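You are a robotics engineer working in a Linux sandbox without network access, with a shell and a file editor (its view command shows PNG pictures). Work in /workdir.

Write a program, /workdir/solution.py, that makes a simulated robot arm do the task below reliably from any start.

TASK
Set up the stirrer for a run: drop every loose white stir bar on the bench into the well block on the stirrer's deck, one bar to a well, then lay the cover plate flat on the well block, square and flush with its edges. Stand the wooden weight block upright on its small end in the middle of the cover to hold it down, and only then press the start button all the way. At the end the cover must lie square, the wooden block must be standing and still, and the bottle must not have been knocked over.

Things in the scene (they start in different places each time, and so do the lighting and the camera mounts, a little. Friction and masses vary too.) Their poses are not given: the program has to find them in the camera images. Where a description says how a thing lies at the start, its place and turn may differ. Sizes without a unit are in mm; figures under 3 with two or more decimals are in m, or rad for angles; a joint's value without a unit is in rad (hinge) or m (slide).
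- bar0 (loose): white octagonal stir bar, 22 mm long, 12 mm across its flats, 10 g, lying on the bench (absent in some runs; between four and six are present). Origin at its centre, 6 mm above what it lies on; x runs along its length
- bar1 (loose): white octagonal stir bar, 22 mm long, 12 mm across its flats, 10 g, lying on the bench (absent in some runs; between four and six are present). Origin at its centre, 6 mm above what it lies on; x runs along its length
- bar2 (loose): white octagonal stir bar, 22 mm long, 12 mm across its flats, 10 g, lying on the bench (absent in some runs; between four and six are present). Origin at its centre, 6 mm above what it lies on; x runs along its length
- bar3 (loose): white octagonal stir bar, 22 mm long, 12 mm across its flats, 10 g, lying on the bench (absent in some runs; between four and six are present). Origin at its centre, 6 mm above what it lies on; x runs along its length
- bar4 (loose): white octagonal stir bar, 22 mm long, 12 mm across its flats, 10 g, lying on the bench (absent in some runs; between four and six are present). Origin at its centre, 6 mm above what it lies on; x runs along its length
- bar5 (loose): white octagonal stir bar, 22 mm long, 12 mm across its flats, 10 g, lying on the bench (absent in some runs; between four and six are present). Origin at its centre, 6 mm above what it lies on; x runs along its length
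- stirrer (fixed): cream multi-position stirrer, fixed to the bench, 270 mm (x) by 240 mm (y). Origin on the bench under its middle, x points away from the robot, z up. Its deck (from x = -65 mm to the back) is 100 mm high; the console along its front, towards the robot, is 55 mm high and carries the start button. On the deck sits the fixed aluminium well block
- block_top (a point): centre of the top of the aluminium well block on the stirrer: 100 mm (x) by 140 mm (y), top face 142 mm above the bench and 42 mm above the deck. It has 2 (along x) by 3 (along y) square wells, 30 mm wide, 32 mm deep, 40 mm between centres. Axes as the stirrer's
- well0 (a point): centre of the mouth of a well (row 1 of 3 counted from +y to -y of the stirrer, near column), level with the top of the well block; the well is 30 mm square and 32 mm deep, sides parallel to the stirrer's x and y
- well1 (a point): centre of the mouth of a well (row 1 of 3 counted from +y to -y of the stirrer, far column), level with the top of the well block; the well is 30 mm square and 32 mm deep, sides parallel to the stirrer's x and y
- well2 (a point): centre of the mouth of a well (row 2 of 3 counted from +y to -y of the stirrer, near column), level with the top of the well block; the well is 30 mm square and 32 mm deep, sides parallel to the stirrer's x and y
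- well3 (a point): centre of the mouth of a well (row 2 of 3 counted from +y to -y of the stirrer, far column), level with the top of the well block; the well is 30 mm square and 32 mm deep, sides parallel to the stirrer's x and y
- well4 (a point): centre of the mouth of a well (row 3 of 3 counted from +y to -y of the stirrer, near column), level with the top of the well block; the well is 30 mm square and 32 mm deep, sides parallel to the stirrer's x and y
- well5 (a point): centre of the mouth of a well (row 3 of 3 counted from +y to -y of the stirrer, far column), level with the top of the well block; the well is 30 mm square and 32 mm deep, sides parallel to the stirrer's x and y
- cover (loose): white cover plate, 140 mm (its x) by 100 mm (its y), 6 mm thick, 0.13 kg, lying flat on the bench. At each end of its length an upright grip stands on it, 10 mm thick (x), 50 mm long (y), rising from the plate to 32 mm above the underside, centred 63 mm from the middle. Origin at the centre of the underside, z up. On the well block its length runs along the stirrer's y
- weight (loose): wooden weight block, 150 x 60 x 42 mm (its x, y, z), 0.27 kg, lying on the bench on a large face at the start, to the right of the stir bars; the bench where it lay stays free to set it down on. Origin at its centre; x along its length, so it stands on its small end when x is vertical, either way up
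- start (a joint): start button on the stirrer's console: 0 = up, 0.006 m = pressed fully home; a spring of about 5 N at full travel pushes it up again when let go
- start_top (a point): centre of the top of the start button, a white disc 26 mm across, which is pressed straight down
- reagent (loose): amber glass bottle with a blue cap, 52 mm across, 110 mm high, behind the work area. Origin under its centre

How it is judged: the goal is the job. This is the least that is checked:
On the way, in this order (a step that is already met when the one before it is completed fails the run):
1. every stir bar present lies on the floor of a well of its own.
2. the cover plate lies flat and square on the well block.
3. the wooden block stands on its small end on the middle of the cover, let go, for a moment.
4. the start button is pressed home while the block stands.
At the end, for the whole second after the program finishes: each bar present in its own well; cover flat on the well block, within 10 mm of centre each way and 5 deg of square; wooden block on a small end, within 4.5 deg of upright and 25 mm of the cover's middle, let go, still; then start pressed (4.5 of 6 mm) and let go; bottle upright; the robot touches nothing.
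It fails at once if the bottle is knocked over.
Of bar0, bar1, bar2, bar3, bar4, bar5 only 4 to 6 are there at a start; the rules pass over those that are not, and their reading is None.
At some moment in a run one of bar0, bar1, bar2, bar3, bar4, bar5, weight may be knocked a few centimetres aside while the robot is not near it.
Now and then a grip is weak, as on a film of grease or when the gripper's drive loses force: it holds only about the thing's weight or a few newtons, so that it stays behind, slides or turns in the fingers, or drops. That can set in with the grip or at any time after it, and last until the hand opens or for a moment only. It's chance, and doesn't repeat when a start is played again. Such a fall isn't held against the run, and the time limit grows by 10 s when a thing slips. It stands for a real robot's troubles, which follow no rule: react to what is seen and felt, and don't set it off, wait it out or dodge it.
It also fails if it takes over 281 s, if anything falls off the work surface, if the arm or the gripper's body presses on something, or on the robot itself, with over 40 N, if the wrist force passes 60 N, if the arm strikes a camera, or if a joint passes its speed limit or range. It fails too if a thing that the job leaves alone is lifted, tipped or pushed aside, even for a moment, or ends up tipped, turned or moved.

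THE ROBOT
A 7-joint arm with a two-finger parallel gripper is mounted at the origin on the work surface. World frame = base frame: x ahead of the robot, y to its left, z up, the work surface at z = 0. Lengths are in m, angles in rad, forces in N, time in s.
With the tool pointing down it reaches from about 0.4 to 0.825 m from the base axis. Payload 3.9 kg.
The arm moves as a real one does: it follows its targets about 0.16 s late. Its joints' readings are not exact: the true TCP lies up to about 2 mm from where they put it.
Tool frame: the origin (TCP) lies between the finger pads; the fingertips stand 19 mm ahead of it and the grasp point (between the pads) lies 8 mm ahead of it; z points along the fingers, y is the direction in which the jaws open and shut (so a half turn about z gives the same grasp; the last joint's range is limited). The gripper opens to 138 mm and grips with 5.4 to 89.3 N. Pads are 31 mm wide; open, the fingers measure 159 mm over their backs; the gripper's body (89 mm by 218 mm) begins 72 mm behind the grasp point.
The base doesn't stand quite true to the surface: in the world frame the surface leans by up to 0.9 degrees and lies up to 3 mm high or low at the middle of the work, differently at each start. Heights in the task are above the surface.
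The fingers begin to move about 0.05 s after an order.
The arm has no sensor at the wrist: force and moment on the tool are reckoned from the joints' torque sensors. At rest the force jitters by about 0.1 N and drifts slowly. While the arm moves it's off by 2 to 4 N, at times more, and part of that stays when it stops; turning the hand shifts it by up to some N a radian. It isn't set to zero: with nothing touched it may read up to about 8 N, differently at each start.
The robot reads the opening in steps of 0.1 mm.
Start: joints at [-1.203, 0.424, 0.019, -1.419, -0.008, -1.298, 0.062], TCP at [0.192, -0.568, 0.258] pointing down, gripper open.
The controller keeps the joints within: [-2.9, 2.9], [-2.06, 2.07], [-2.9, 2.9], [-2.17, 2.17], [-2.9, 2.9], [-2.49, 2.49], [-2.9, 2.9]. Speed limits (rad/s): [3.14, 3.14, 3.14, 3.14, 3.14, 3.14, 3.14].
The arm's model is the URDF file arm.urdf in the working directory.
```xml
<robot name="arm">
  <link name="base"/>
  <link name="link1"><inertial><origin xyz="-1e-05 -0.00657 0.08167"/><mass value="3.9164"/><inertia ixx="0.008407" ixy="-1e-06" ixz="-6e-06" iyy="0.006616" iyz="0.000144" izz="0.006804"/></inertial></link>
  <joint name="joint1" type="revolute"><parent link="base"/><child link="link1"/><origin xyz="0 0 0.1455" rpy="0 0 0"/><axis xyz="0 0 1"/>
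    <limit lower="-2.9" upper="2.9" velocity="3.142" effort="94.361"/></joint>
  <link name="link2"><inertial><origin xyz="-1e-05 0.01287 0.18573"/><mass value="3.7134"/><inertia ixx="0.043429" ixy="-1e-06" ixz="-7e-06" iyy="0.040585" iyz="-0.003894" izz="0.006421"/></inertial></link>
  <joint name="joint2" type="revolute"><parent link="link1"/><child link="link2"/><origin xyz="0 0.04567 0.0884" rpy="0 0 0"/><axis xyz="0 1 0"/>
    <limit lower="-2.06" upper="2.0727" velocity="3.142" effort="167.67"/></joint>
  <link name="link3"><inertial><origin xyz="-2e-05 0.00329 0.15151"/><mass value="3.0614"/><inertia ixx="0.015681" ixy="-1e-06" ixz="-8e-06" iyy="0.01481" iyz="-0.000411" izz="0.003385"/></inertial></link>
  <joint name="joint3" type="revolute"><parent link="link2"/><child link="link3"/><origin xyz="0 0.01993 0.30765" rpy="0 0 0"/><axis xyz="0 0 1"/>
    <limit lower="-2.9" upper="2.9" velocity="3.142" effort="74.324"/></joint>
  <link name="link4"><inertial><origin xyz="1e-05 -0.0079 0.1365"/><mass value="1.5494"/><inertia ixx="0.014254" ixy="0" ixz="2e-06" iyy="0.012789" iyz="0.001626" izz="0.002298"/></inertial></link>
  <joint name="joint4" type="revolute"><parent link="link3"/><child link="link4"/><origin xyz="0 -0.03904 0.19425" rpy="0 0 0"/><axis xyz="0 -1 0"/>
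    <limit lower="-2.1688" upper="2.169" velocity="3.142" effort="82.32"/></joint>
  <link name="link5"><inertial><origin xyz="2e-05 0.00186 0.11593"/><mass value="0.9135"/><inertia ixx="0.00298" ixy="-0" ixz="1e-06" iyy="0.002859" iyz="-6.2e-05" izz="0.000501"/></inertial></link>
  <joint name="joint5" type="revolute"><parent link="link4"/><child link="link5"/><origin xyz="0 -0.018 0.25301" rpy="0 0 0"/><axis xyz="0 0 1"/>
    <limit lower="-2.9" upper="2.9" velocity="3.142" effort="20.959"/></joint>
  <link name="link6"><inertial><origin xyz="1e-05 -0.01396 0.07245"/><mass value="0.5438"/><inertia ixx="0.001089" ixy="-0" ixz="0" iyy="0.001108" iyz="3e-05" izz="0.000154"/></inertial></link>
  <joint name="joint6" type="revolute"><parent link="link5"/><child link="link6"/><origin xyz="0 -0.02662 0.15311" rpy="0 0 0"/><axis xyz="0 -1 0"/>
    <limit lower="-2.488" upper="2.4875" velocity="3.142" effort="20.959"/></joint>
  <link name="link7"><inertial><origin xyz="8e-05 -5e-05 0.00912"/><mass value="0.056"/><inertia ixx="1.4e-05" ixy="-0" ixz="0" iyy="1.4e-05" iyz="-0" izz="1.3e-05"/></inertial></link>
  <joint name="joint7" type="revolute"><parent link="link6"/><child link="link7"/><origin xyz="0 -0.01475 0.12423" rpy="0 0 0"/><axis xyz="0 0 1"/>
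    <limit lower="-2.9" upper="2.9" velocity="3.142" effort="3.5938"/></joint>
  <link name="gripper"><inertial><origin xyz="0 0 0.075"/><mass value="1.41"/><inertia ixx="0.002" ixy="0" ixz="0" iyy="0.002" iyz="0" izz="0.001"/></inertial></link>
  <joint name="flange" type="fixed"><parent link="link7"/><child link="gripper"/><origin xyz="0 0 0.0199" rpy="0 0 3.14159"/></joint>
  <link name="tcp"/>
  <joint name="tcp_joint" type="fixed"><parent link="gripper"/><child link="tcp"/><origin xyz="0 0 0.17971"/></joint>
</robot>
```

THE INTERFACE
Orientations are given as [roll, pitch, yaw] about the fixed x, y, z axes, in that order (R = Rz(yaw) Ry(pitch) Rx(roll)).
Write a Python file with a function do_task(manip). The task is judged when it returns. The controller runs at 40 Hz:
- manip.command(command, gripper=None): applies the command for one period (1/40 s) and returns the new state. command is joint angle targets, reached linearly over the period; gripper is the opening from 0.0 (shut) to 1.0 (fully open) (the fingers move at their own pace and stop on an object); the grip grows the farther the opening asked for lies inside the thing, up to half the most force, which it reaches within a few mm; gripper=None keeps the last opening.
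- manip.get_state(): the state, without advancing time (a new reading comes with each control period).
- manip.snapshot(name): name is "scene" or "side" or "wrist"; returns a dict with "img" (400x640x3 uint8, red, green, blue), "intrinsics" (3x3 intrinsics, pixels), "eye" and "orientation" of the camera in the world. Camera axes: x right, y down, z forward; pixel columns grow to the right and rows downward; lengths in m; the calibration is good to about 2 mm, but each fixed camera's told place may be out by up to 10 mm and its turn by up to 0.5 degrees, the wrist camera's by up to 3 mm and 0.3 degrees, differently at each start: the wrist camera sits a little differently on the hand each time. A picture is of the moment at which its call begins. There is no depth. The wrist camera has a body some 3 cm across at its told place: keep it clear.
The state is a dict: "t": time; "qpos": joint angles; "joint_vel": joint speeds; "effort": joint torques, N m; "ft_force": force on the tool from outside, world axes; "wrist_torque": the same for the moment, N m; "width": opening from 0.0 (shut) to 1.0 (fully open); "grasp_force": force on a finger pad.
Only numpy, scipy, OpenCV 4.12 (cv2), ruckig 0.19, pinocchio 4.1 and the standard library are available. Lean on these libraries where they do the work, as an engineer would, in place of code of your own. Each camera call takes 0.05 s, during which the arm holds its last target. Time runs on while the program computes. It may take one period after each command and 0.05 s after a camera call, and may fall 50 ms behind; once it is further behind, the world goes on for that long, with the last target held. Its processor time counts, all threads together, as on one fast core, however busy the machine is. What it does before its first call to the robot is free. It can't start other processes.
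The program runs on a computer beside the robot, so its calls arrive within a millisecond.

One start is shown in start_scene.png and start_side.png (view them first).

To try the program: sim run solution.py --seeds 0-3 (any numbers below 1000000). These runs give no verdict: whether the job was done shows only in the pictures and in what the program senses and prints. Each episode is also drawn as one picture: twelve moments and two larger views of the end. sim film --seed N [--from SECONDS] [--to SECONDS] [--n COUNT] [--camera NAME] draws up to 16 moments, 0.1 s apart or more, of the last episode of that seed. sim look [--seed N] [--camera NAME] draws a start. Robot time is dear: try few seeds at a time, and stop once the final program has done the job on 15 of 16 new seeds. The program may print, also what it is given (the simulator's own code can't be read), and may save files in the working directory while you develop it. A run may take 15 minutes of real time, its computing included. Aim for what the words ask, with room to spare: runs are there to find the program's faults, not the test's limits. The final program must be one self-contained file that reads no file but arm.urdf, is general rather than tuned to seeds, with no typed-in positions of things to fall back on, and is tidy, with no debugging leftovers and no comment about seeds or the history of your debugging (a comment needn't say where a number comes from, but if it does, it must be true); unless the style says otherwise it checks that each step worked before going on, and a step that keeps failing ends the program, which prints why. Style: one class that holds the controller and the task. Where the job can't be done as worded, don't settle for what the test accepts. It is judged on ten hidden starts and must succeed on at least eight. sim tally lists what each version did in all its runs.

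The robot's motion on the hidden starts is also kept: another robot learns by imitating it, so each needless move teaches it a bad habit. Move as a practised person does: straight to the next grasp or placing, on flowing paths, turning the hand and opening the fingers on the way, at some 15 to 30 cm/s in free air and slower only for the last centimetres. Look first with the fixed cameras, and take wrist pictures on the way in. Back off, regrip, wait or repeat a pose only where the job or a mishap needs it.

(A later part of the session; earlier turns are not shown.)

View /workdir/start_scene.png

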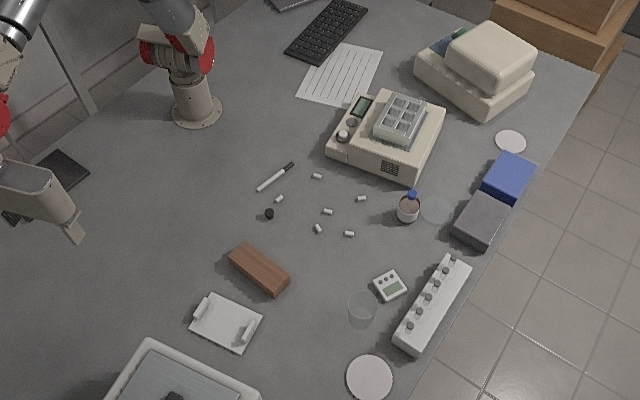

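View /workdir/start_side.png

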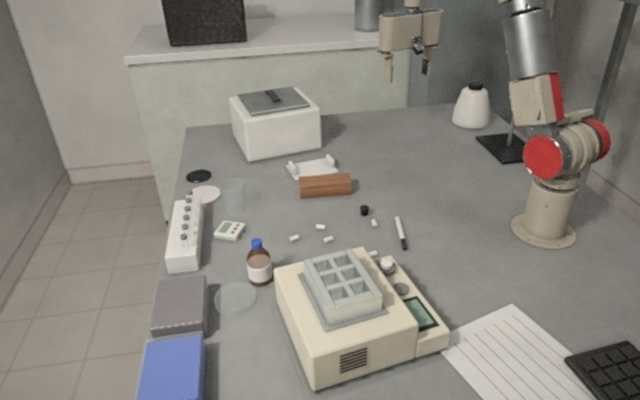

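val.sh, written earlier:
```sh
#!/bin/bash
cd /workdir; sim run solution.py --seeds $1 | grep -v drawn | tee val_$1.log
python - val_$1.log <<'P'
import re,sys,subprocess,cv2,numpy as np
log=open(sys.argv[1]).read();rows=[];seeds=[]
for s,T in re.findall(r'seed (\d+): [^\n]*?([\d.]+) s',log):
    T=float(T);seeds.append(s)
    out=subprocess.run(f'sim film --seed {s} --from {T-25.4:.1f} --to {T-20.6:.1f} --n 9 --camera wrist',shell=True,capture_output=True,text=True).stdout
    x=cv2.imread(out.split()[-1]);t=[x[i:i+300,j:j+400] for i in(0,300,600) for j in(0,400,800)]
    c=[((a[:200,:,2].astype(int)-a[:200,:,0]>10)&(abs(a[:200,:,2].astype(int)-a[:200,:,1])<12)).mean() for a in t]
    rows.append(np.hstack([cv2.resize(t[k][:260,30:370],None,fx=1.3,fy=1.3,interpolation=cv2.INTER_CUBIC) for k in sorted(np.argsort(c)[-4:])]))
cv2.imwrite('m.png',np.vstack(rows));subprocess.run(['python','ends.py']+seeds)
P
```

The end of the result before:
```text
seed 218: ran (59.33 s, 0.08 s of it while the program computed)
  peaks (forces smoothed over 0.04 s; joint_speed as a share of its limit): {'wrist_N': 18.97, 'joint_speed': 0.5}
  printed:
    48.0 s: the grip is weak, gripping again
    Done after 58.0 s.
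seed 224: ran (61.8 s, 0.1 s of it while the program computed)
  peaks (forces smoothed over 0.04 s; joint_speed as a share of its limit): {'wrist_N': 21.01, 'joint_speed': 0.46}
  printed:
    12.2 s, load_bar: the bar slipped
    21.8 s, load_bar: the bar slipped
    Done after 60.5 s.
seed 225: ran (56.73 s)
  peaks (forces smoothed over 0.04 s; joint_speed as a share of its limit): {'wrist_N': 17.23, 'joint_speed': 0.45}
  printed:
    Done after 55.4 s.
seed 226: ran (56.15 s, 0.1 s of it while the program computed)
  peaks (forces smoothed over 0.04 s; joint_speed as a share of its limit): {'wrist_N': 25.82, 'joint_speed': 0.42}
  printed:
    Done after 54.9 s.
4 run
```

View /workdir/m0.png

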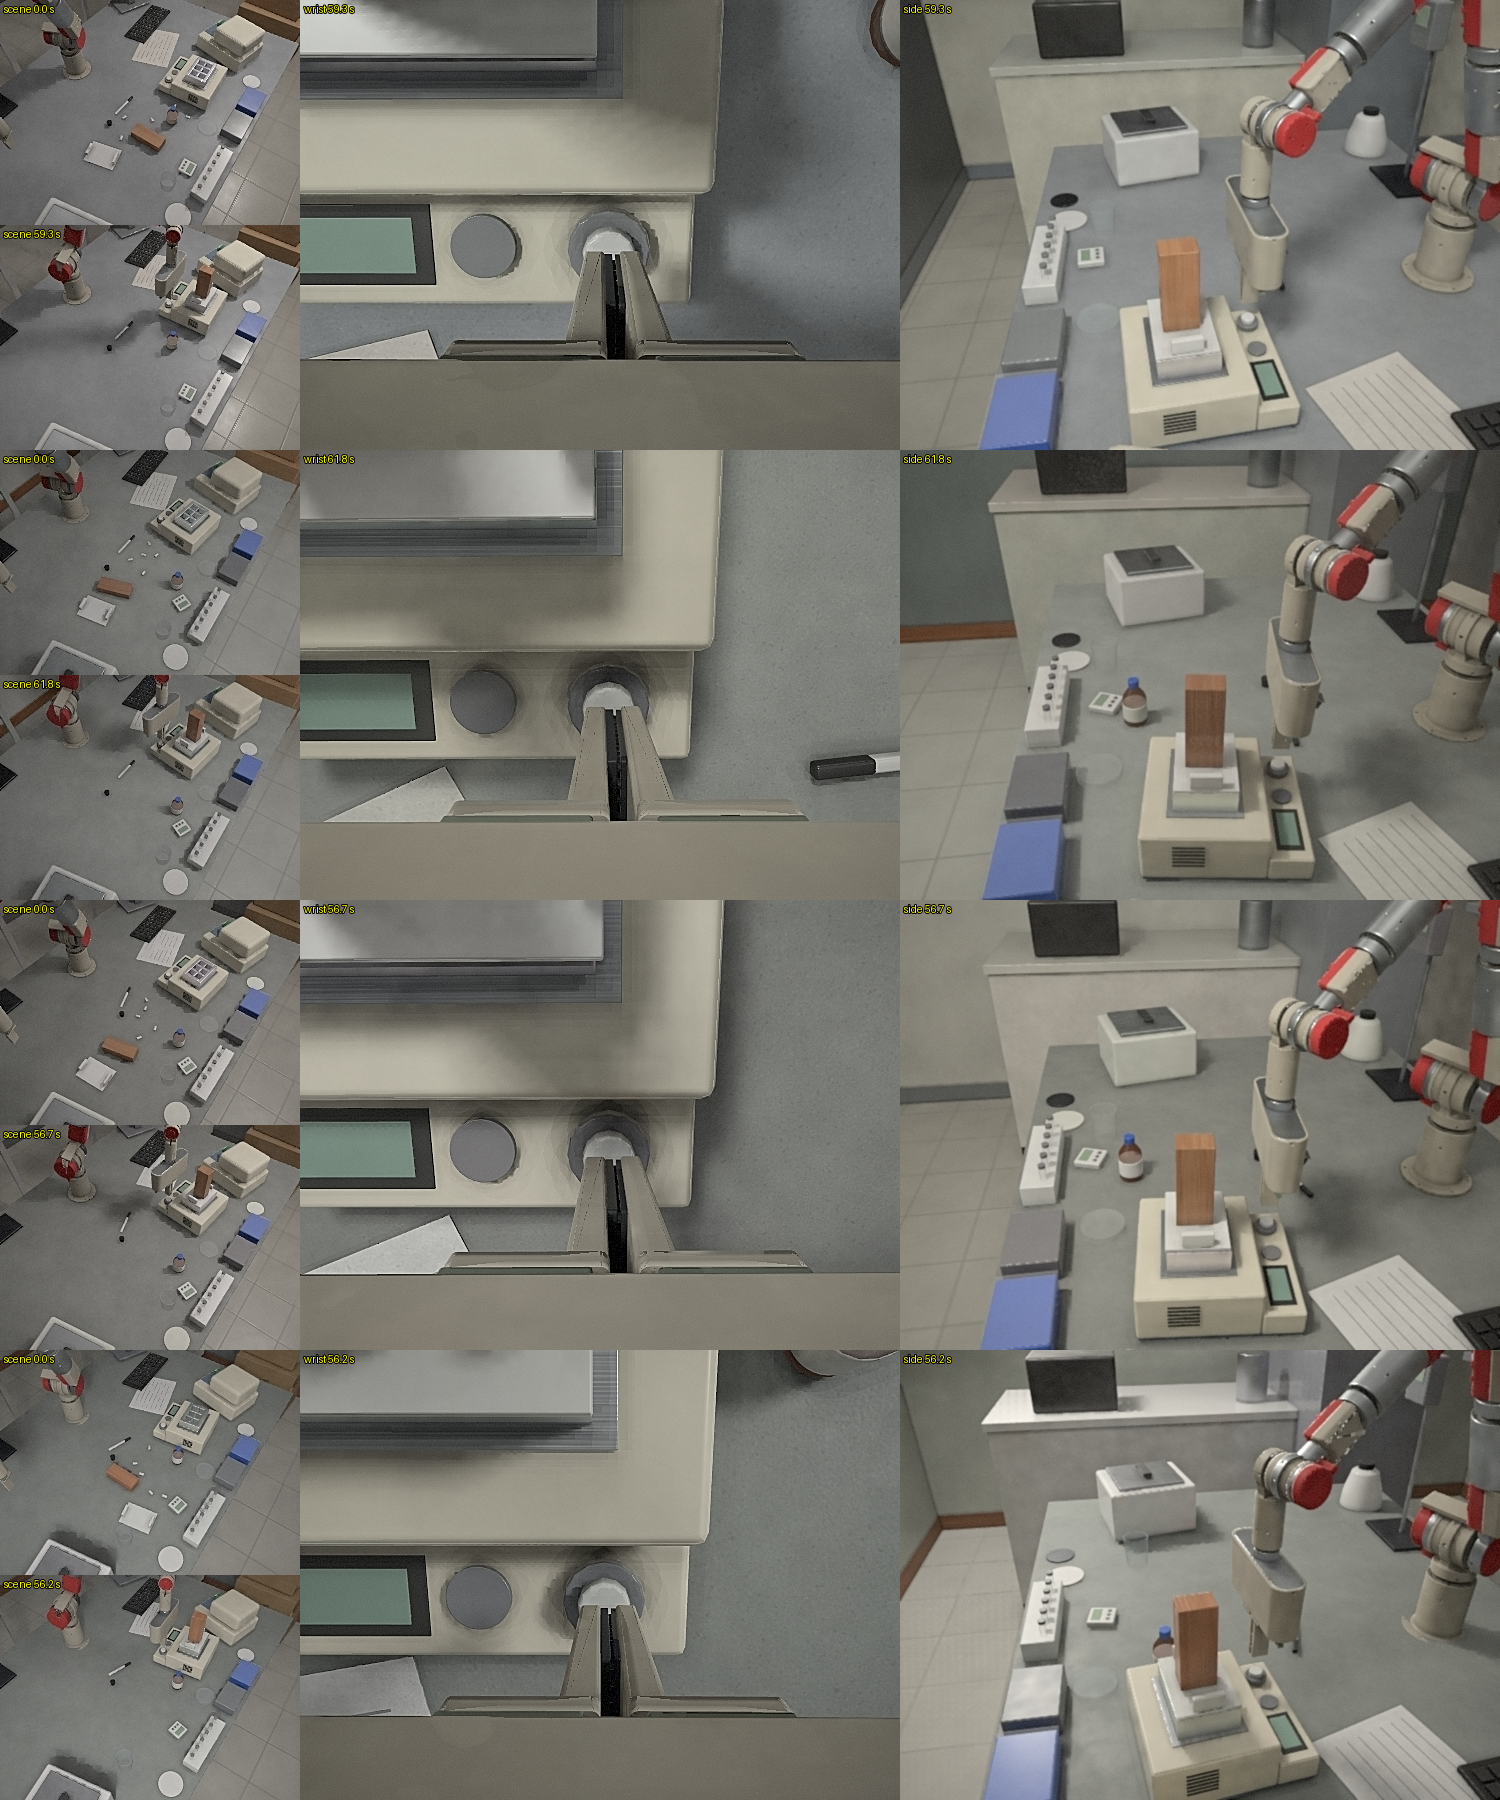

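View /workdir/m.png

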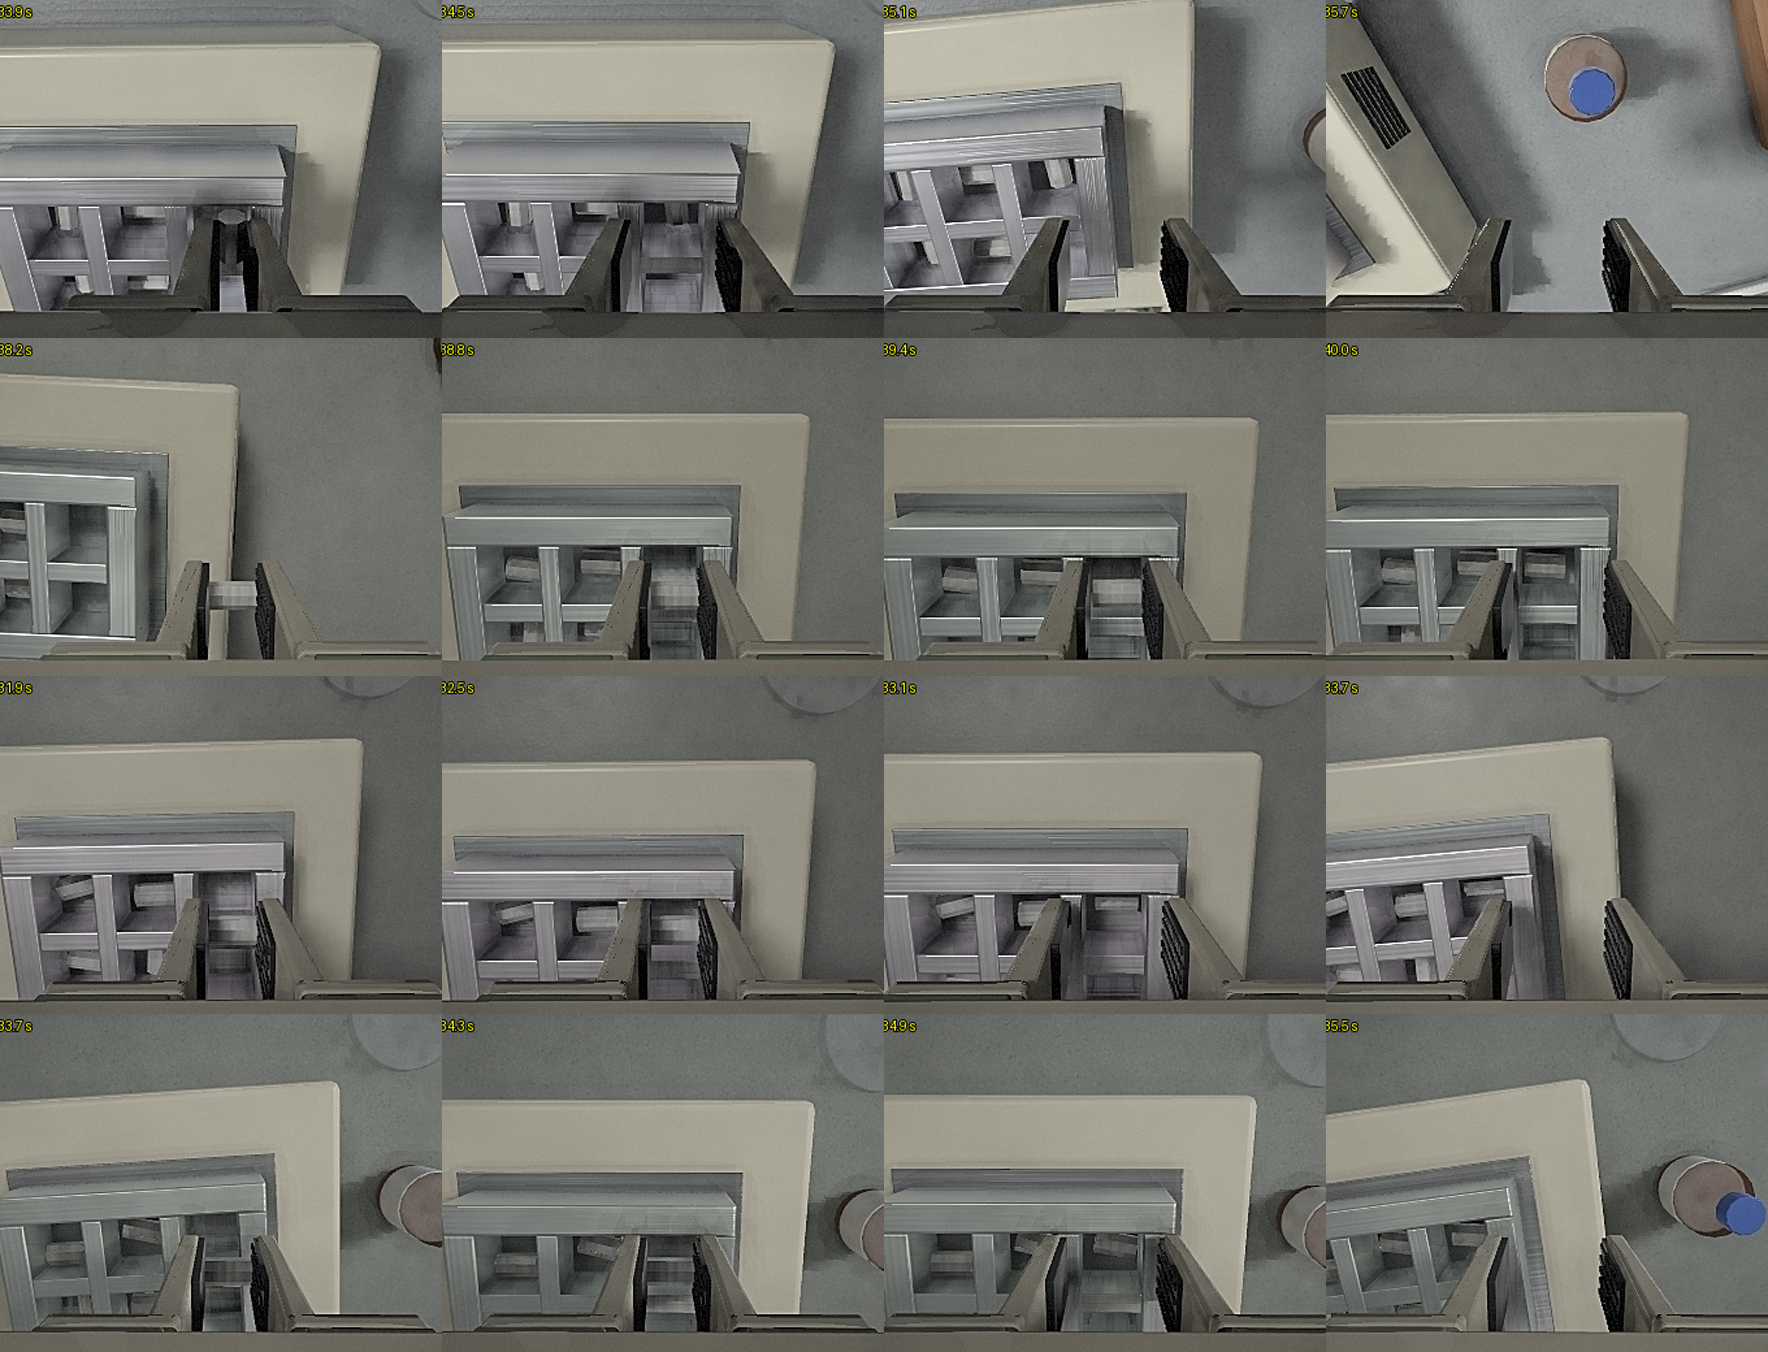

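```bash
cd /workdir && export OPENBLAS_NUM_THREADS=1; timeout 210 ./val.sh 227-230; grep -n -i "seed\|dbg\|debug\|todo\|pickle\|open(" solution.py; grep -n "print(" solution.py; md5sum solution.py; timeout 15 sim tally | tail -2
```

View /workdir/m0.png

View /workdir/m.png

```text
seed 227: ran (53.08 s)
  peaks (forces smoothed over 0.04 s; joint_speed as a share of its limit): {'wrist_N': 18.18, 'joint_speed': 0.52}
  printed:
    32.5 s: the grip is weak, gripping again
    Done after 51.8 s.
seed 228: ran (49.67 s, 0.09 s of it while the program computed)
  peaks (forces smoothed over 0.04 s; joint_speed as a share of its limit): {'wrist_N': 14.87, 'joint_speed': 0.51}
  printed:
    Done after 48.4 s.
seed 229: ran (55.08 s, 0.07 s of it while the program computed)
  peaks (forces smoothed over 0.04 s; joint_speed as a share of its limit): {'wrist_N': 24.41, 'joint_speed': 0.56}
  printed:
    20.1 s, load_bar: the bar slipped
    Done after 53.8 s.
seed 230: ran (62.83 s, 0.1 s of it while the program computed)
  peaks (forces smoothed over 0.04 s; joint_speed as a share of its limit): {'wrist_N': 17.07, 'joint_speed': 0.41}
  printed:
    Done after 61.5 s.
4 run
613:                print(f"{self.state['t']:.1f} s, {step.__name__}: {trouble}")
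617:        print(f"Done after {self.state['t']:.1f} s.")
1357:            print(f"{self.state['t']:.1f} s: the grip is weak, gripping again")
1727:        print("Stopped:", reason)
a6aa251a080c7f8dfa3e94de8b9fe2ac  solution.py
version 39, dev_rel.py: 2 runs, on seeds 216,218; peak wrist force 11 N, highest fall 18 mm, largest shift of a thing to be left alone 0 mm
version 40, solution.py as it stands: 12 runs, on seeds 218,220-230; peak wrist force 26 N, highest fall 24 mm, largest shift of a thing to be left alone 0 mm
```

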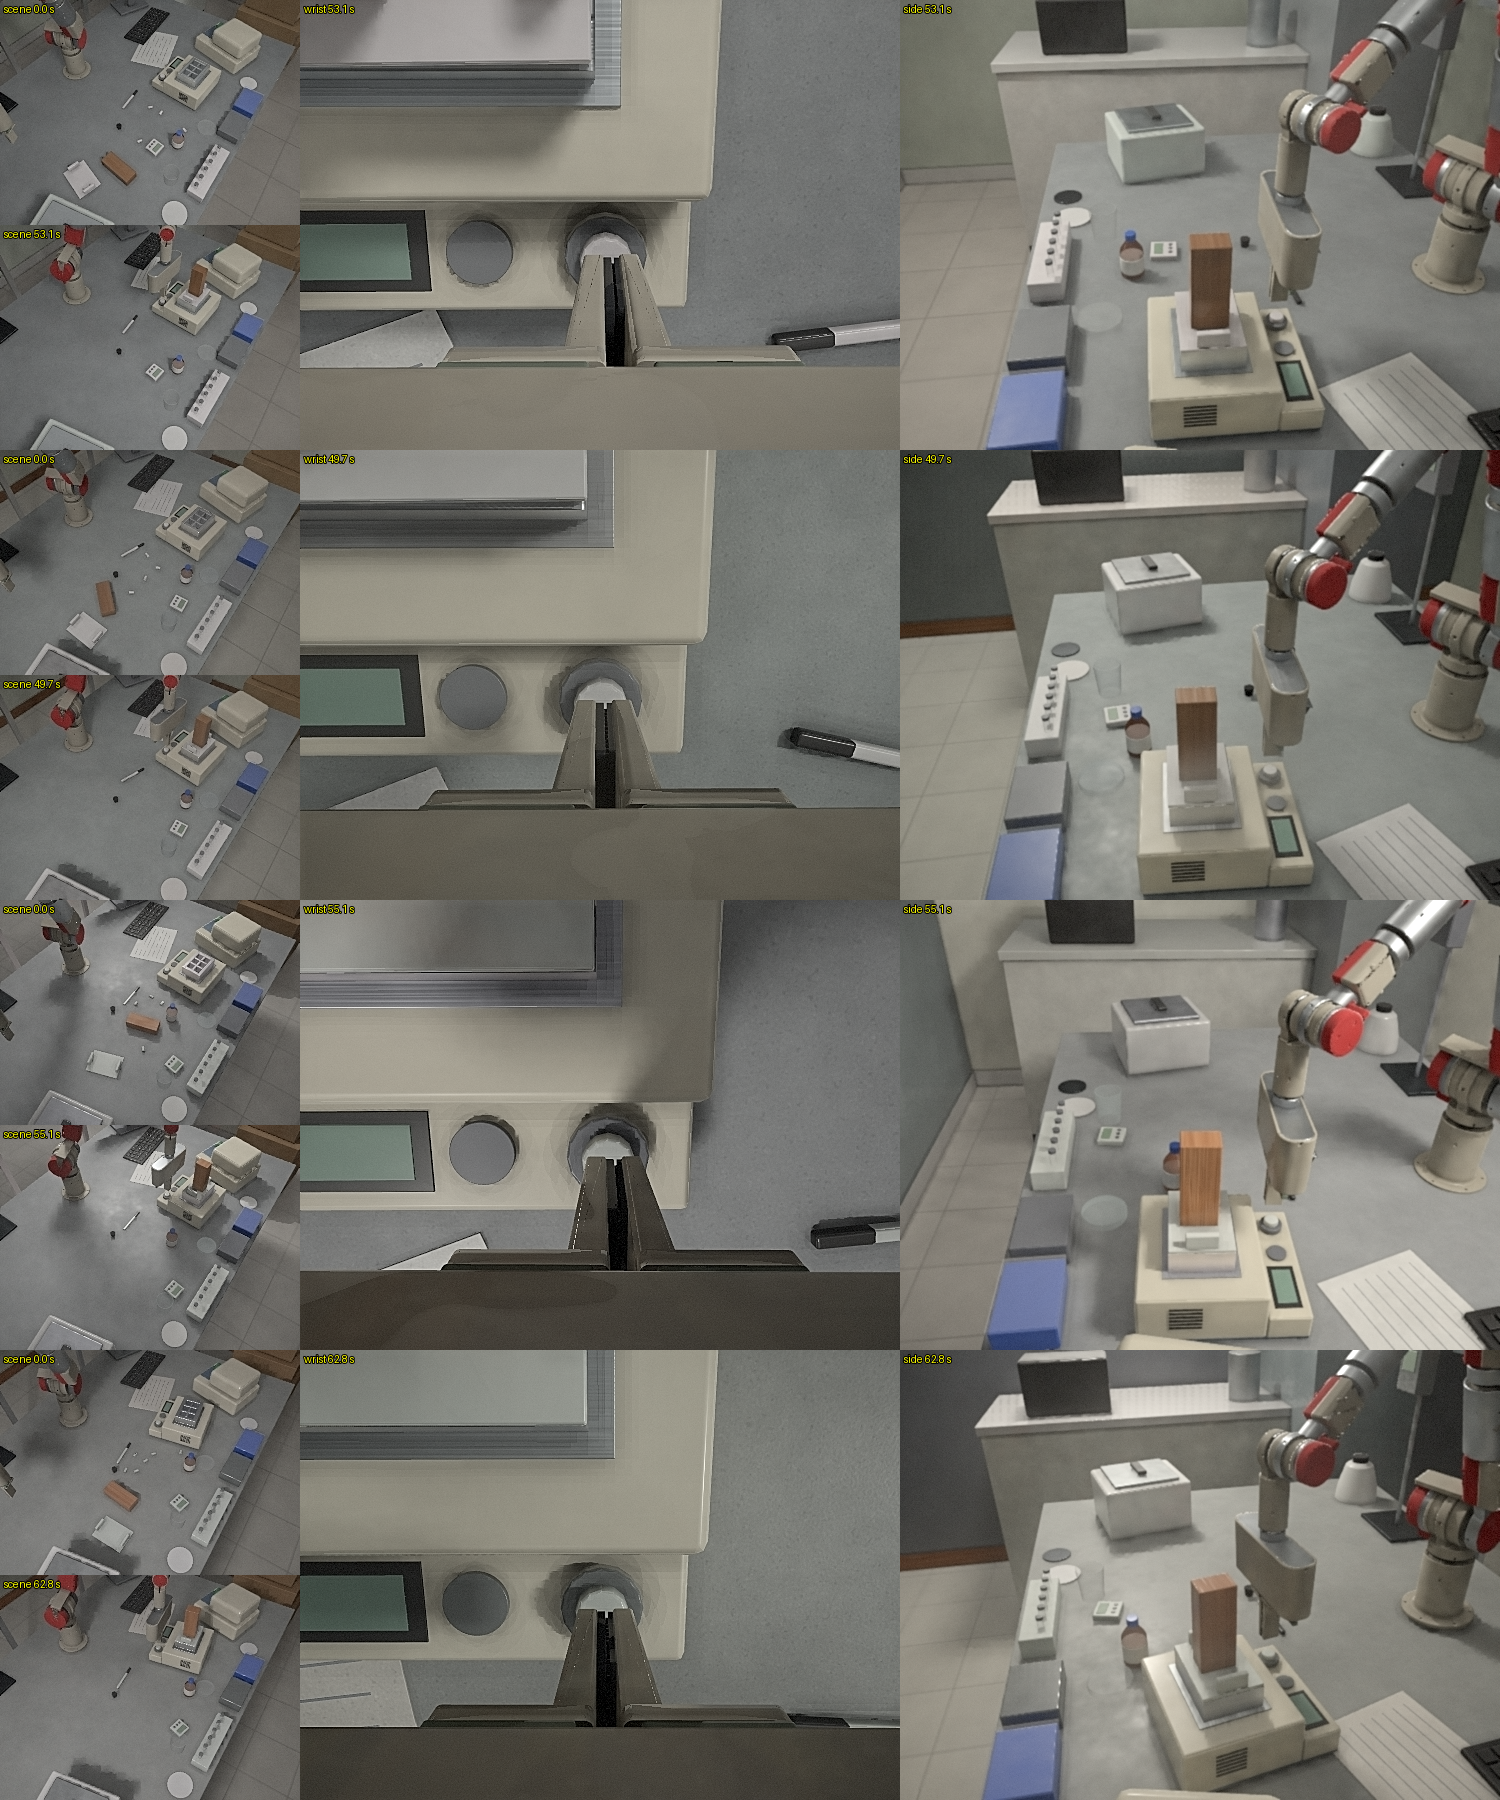

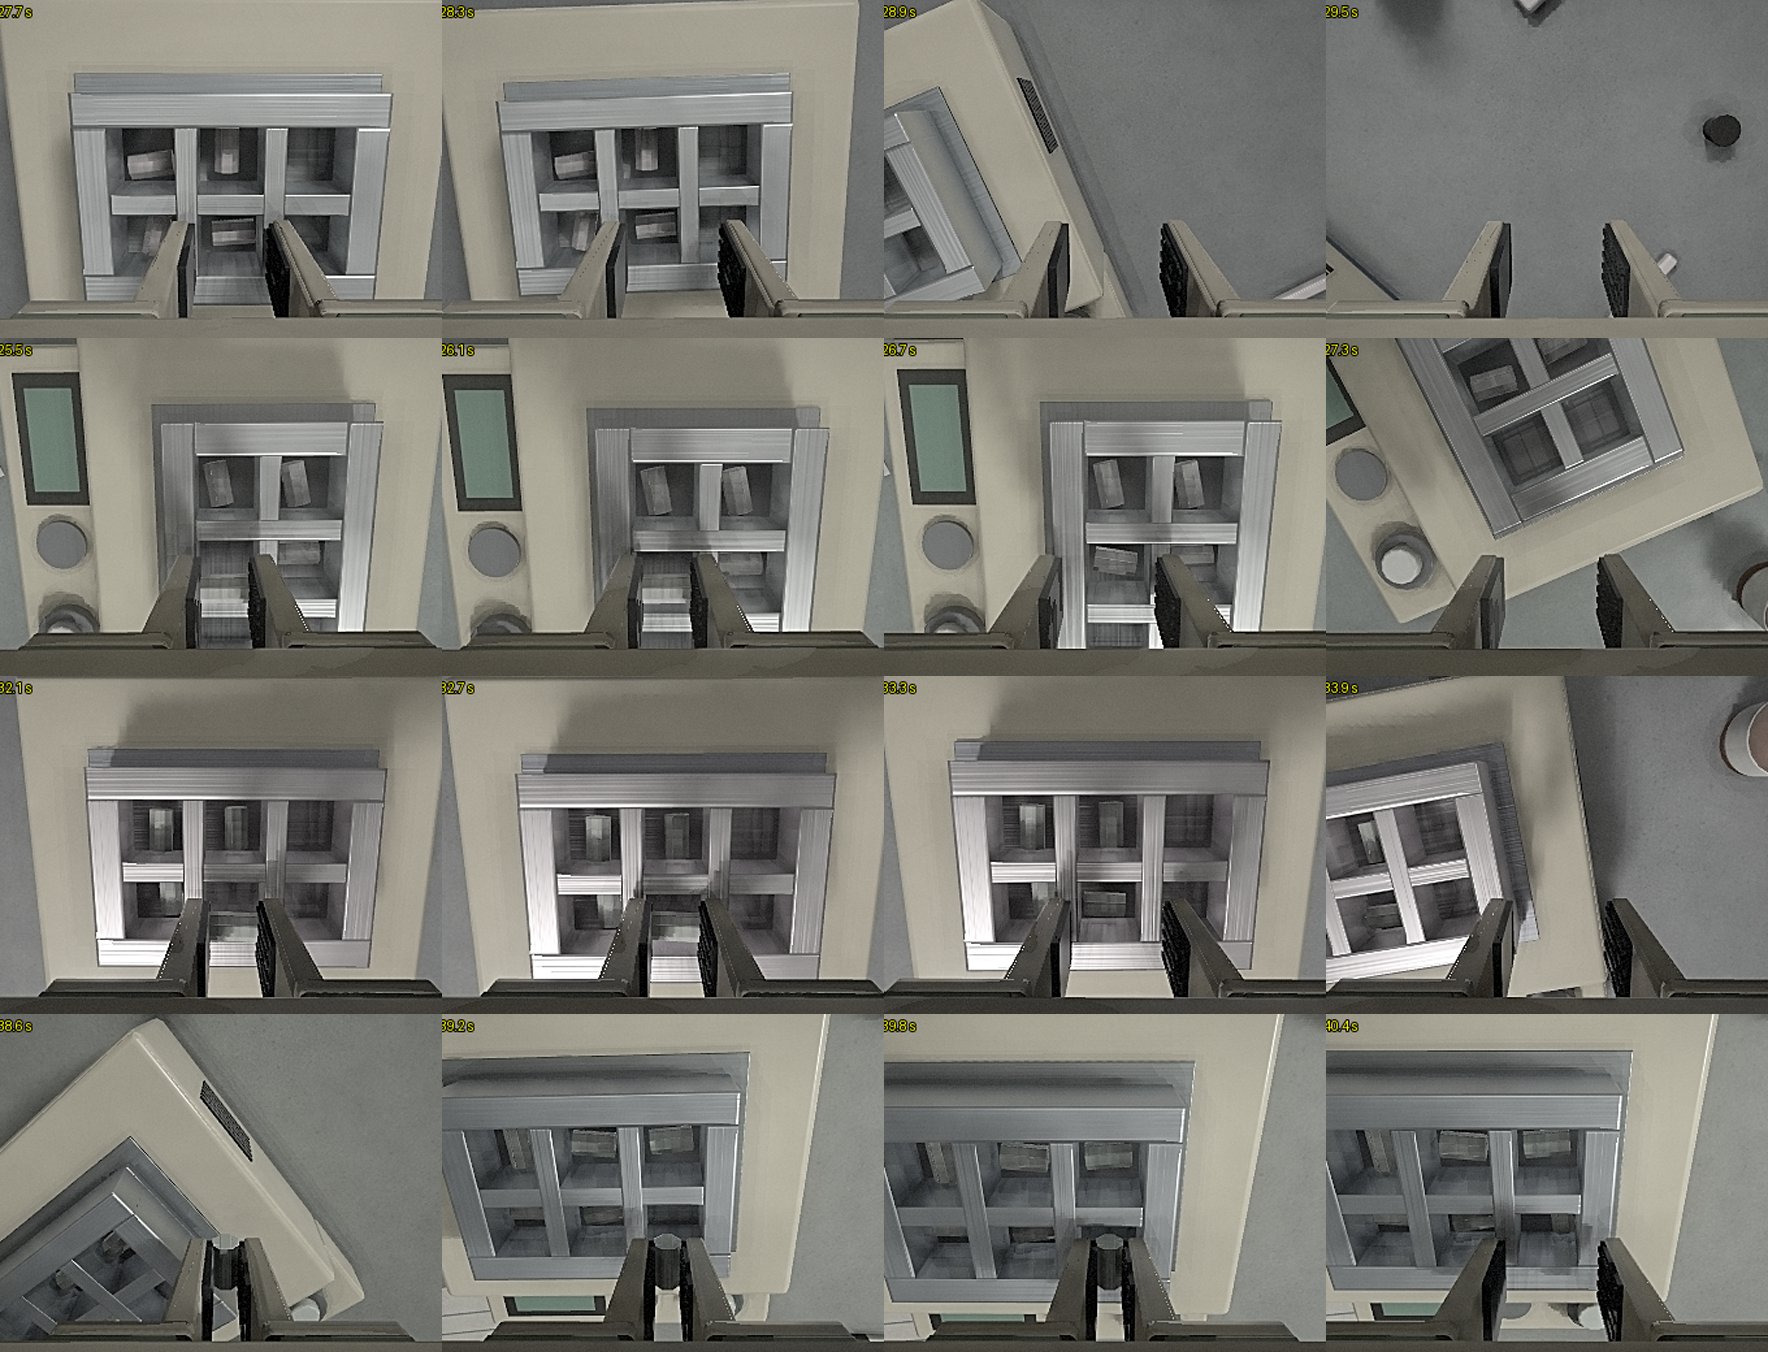

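```bash
cd /workdir && export OPENBLAS_NUM_THREADS=1; rm -f m.png m0.png; timeout 175 ./val.sh 231-234; md5sum solution.py; timeout 5 sim tally | tail -1
```

View /workdir/m0.png

View /workdir/m.png

```text
seed 231: ran (56.68 s, 0.05 s of it while the program computed)
  peaks (forces smoothed over 0.04 s; joint_speed as a share of its limit): {'wrist_N': 17.52, 'joint_speed': 0.61}
  printed:
    Done after 55.4 s.
seed 232: ran (55.81 s, 0.06 s of it while the program computed)
  peaks (forces smoothed over 0.04 s; joint_speed as a share of its limit): {'wrist_N': 17.83, 'joint_speed': 0.48}
  printed:
    Done after 54.5 s.
seed 233: ran (49.15 s)
  peaks (forces smoothed over 0.04 s; joint_speed as a share of its limit): {'wrist_N': 19.43, 'joint_speed': 0.56}
  printed:
    Done after 47.9 s.
seed 234: ran (55.59 s, 0.07 s of it while the program computed)
  peaks (forces smoothed over 0.04 s; joint_speed as a share of its limit): {'wrist_N': 16.14, 'joint_speed': 0.56}
  printed:
    18.8 s, load_bar: the bar slipped
    Done after 54.3 s.
4 run
a6aa251a080c7f8dfa3e94de8b9fe2ac  solution.py
version 40, solution.py as it stands: 16 runs, on seeds 218,220-234; peak wrist force 26 N, highest fall 24 mm, largest shift of a thing to be left alone 0 mm
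```

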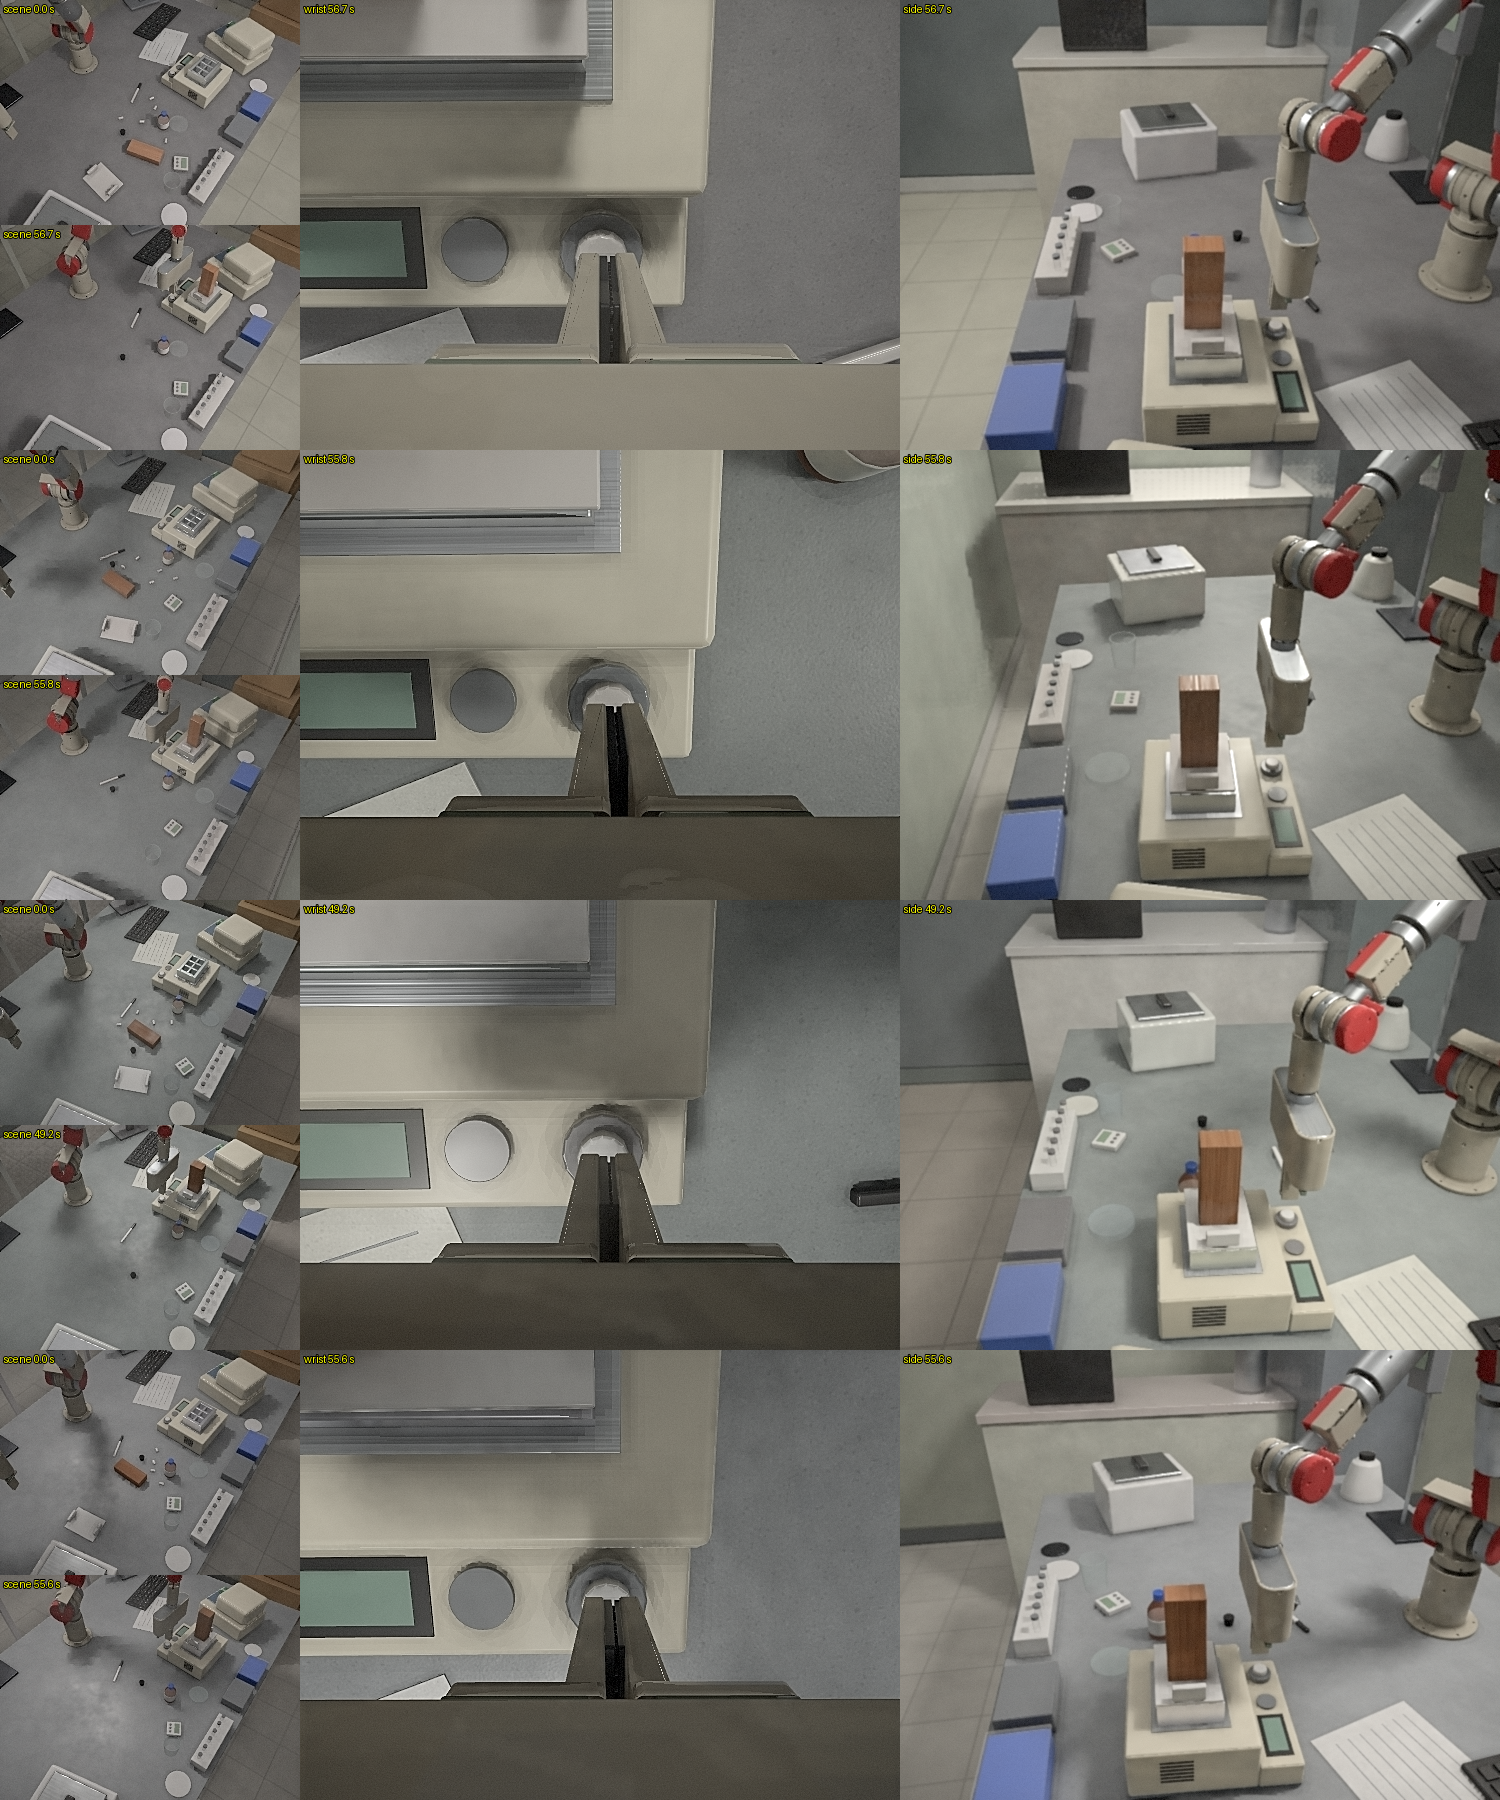

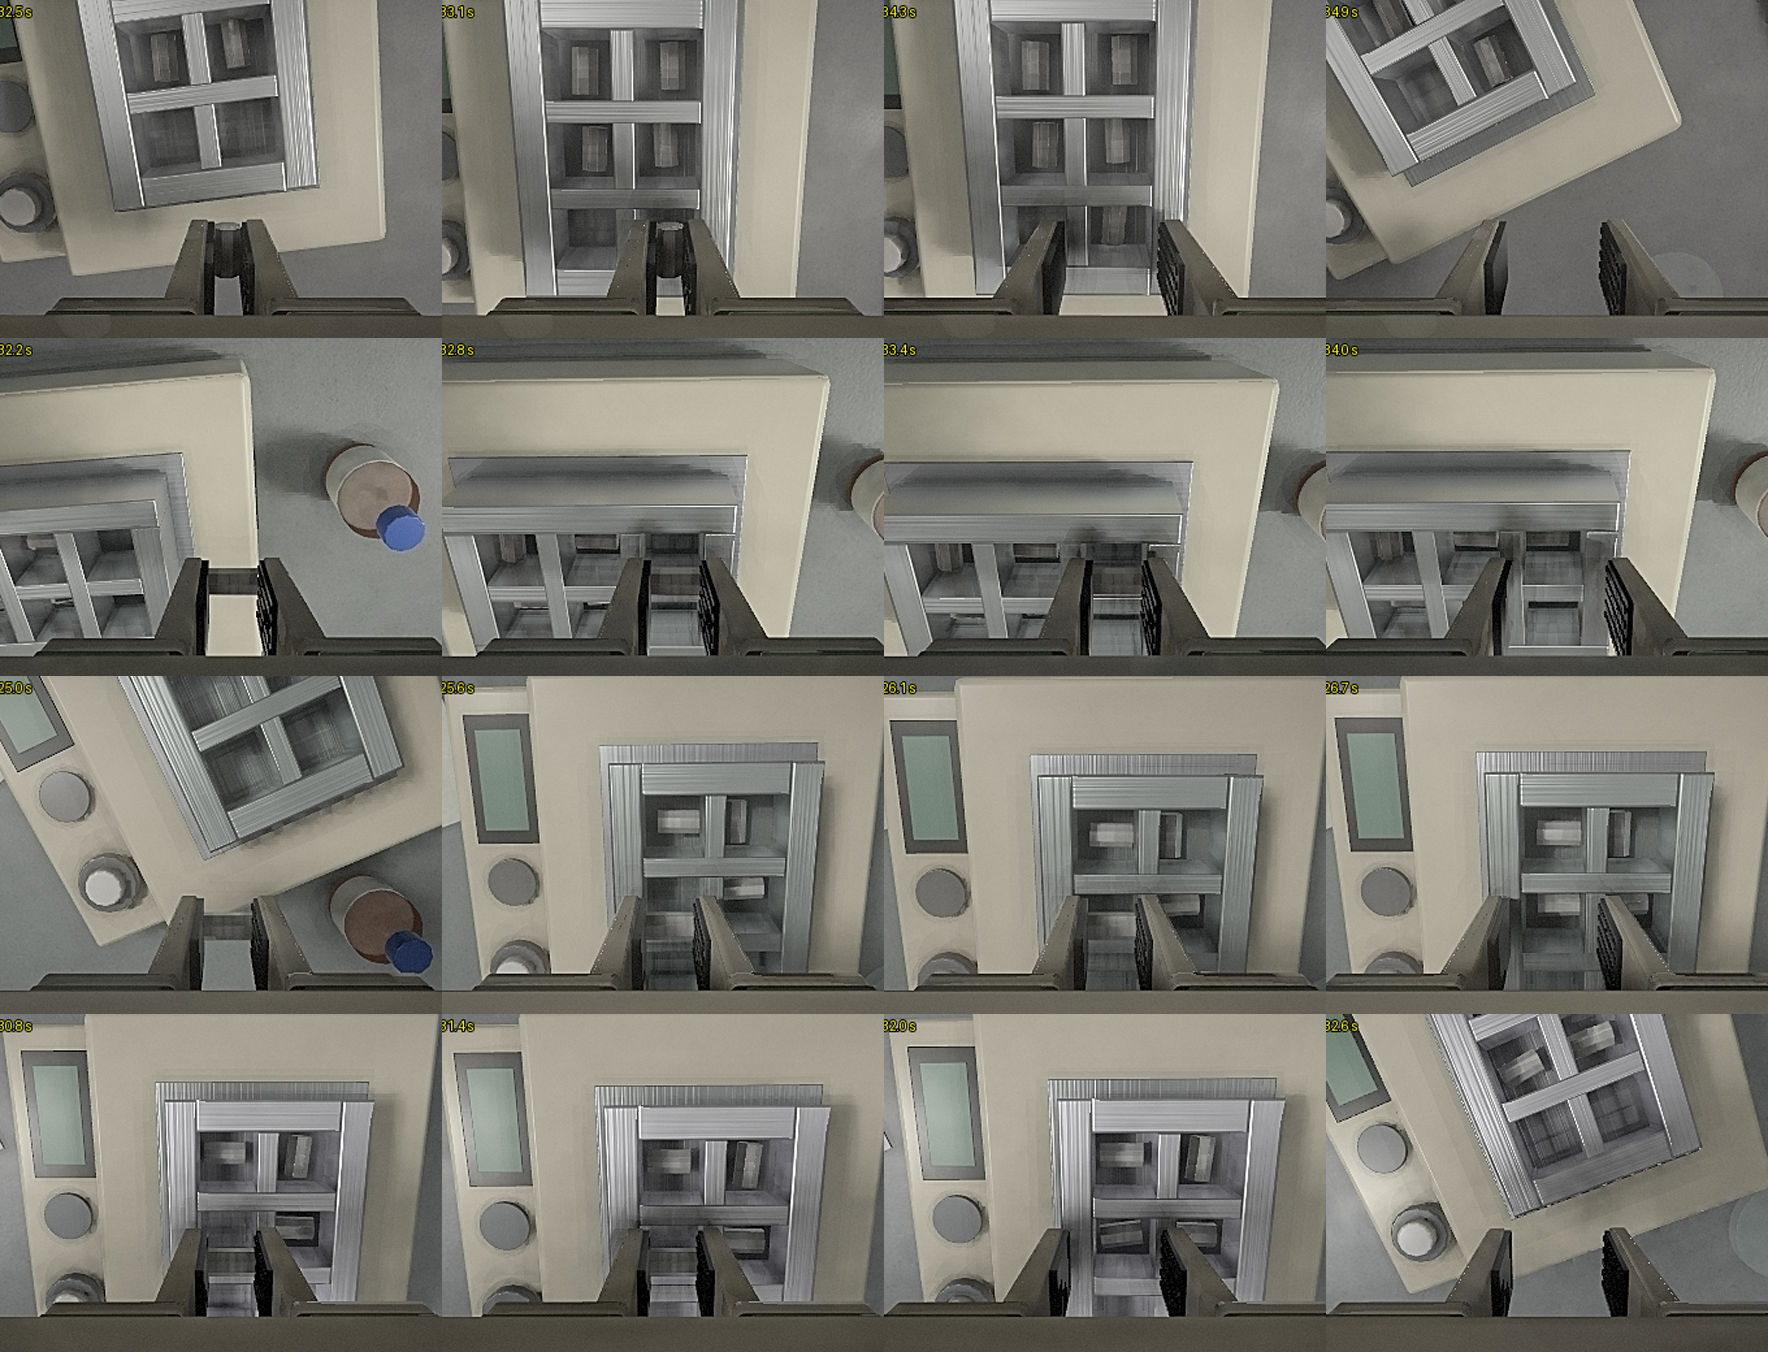

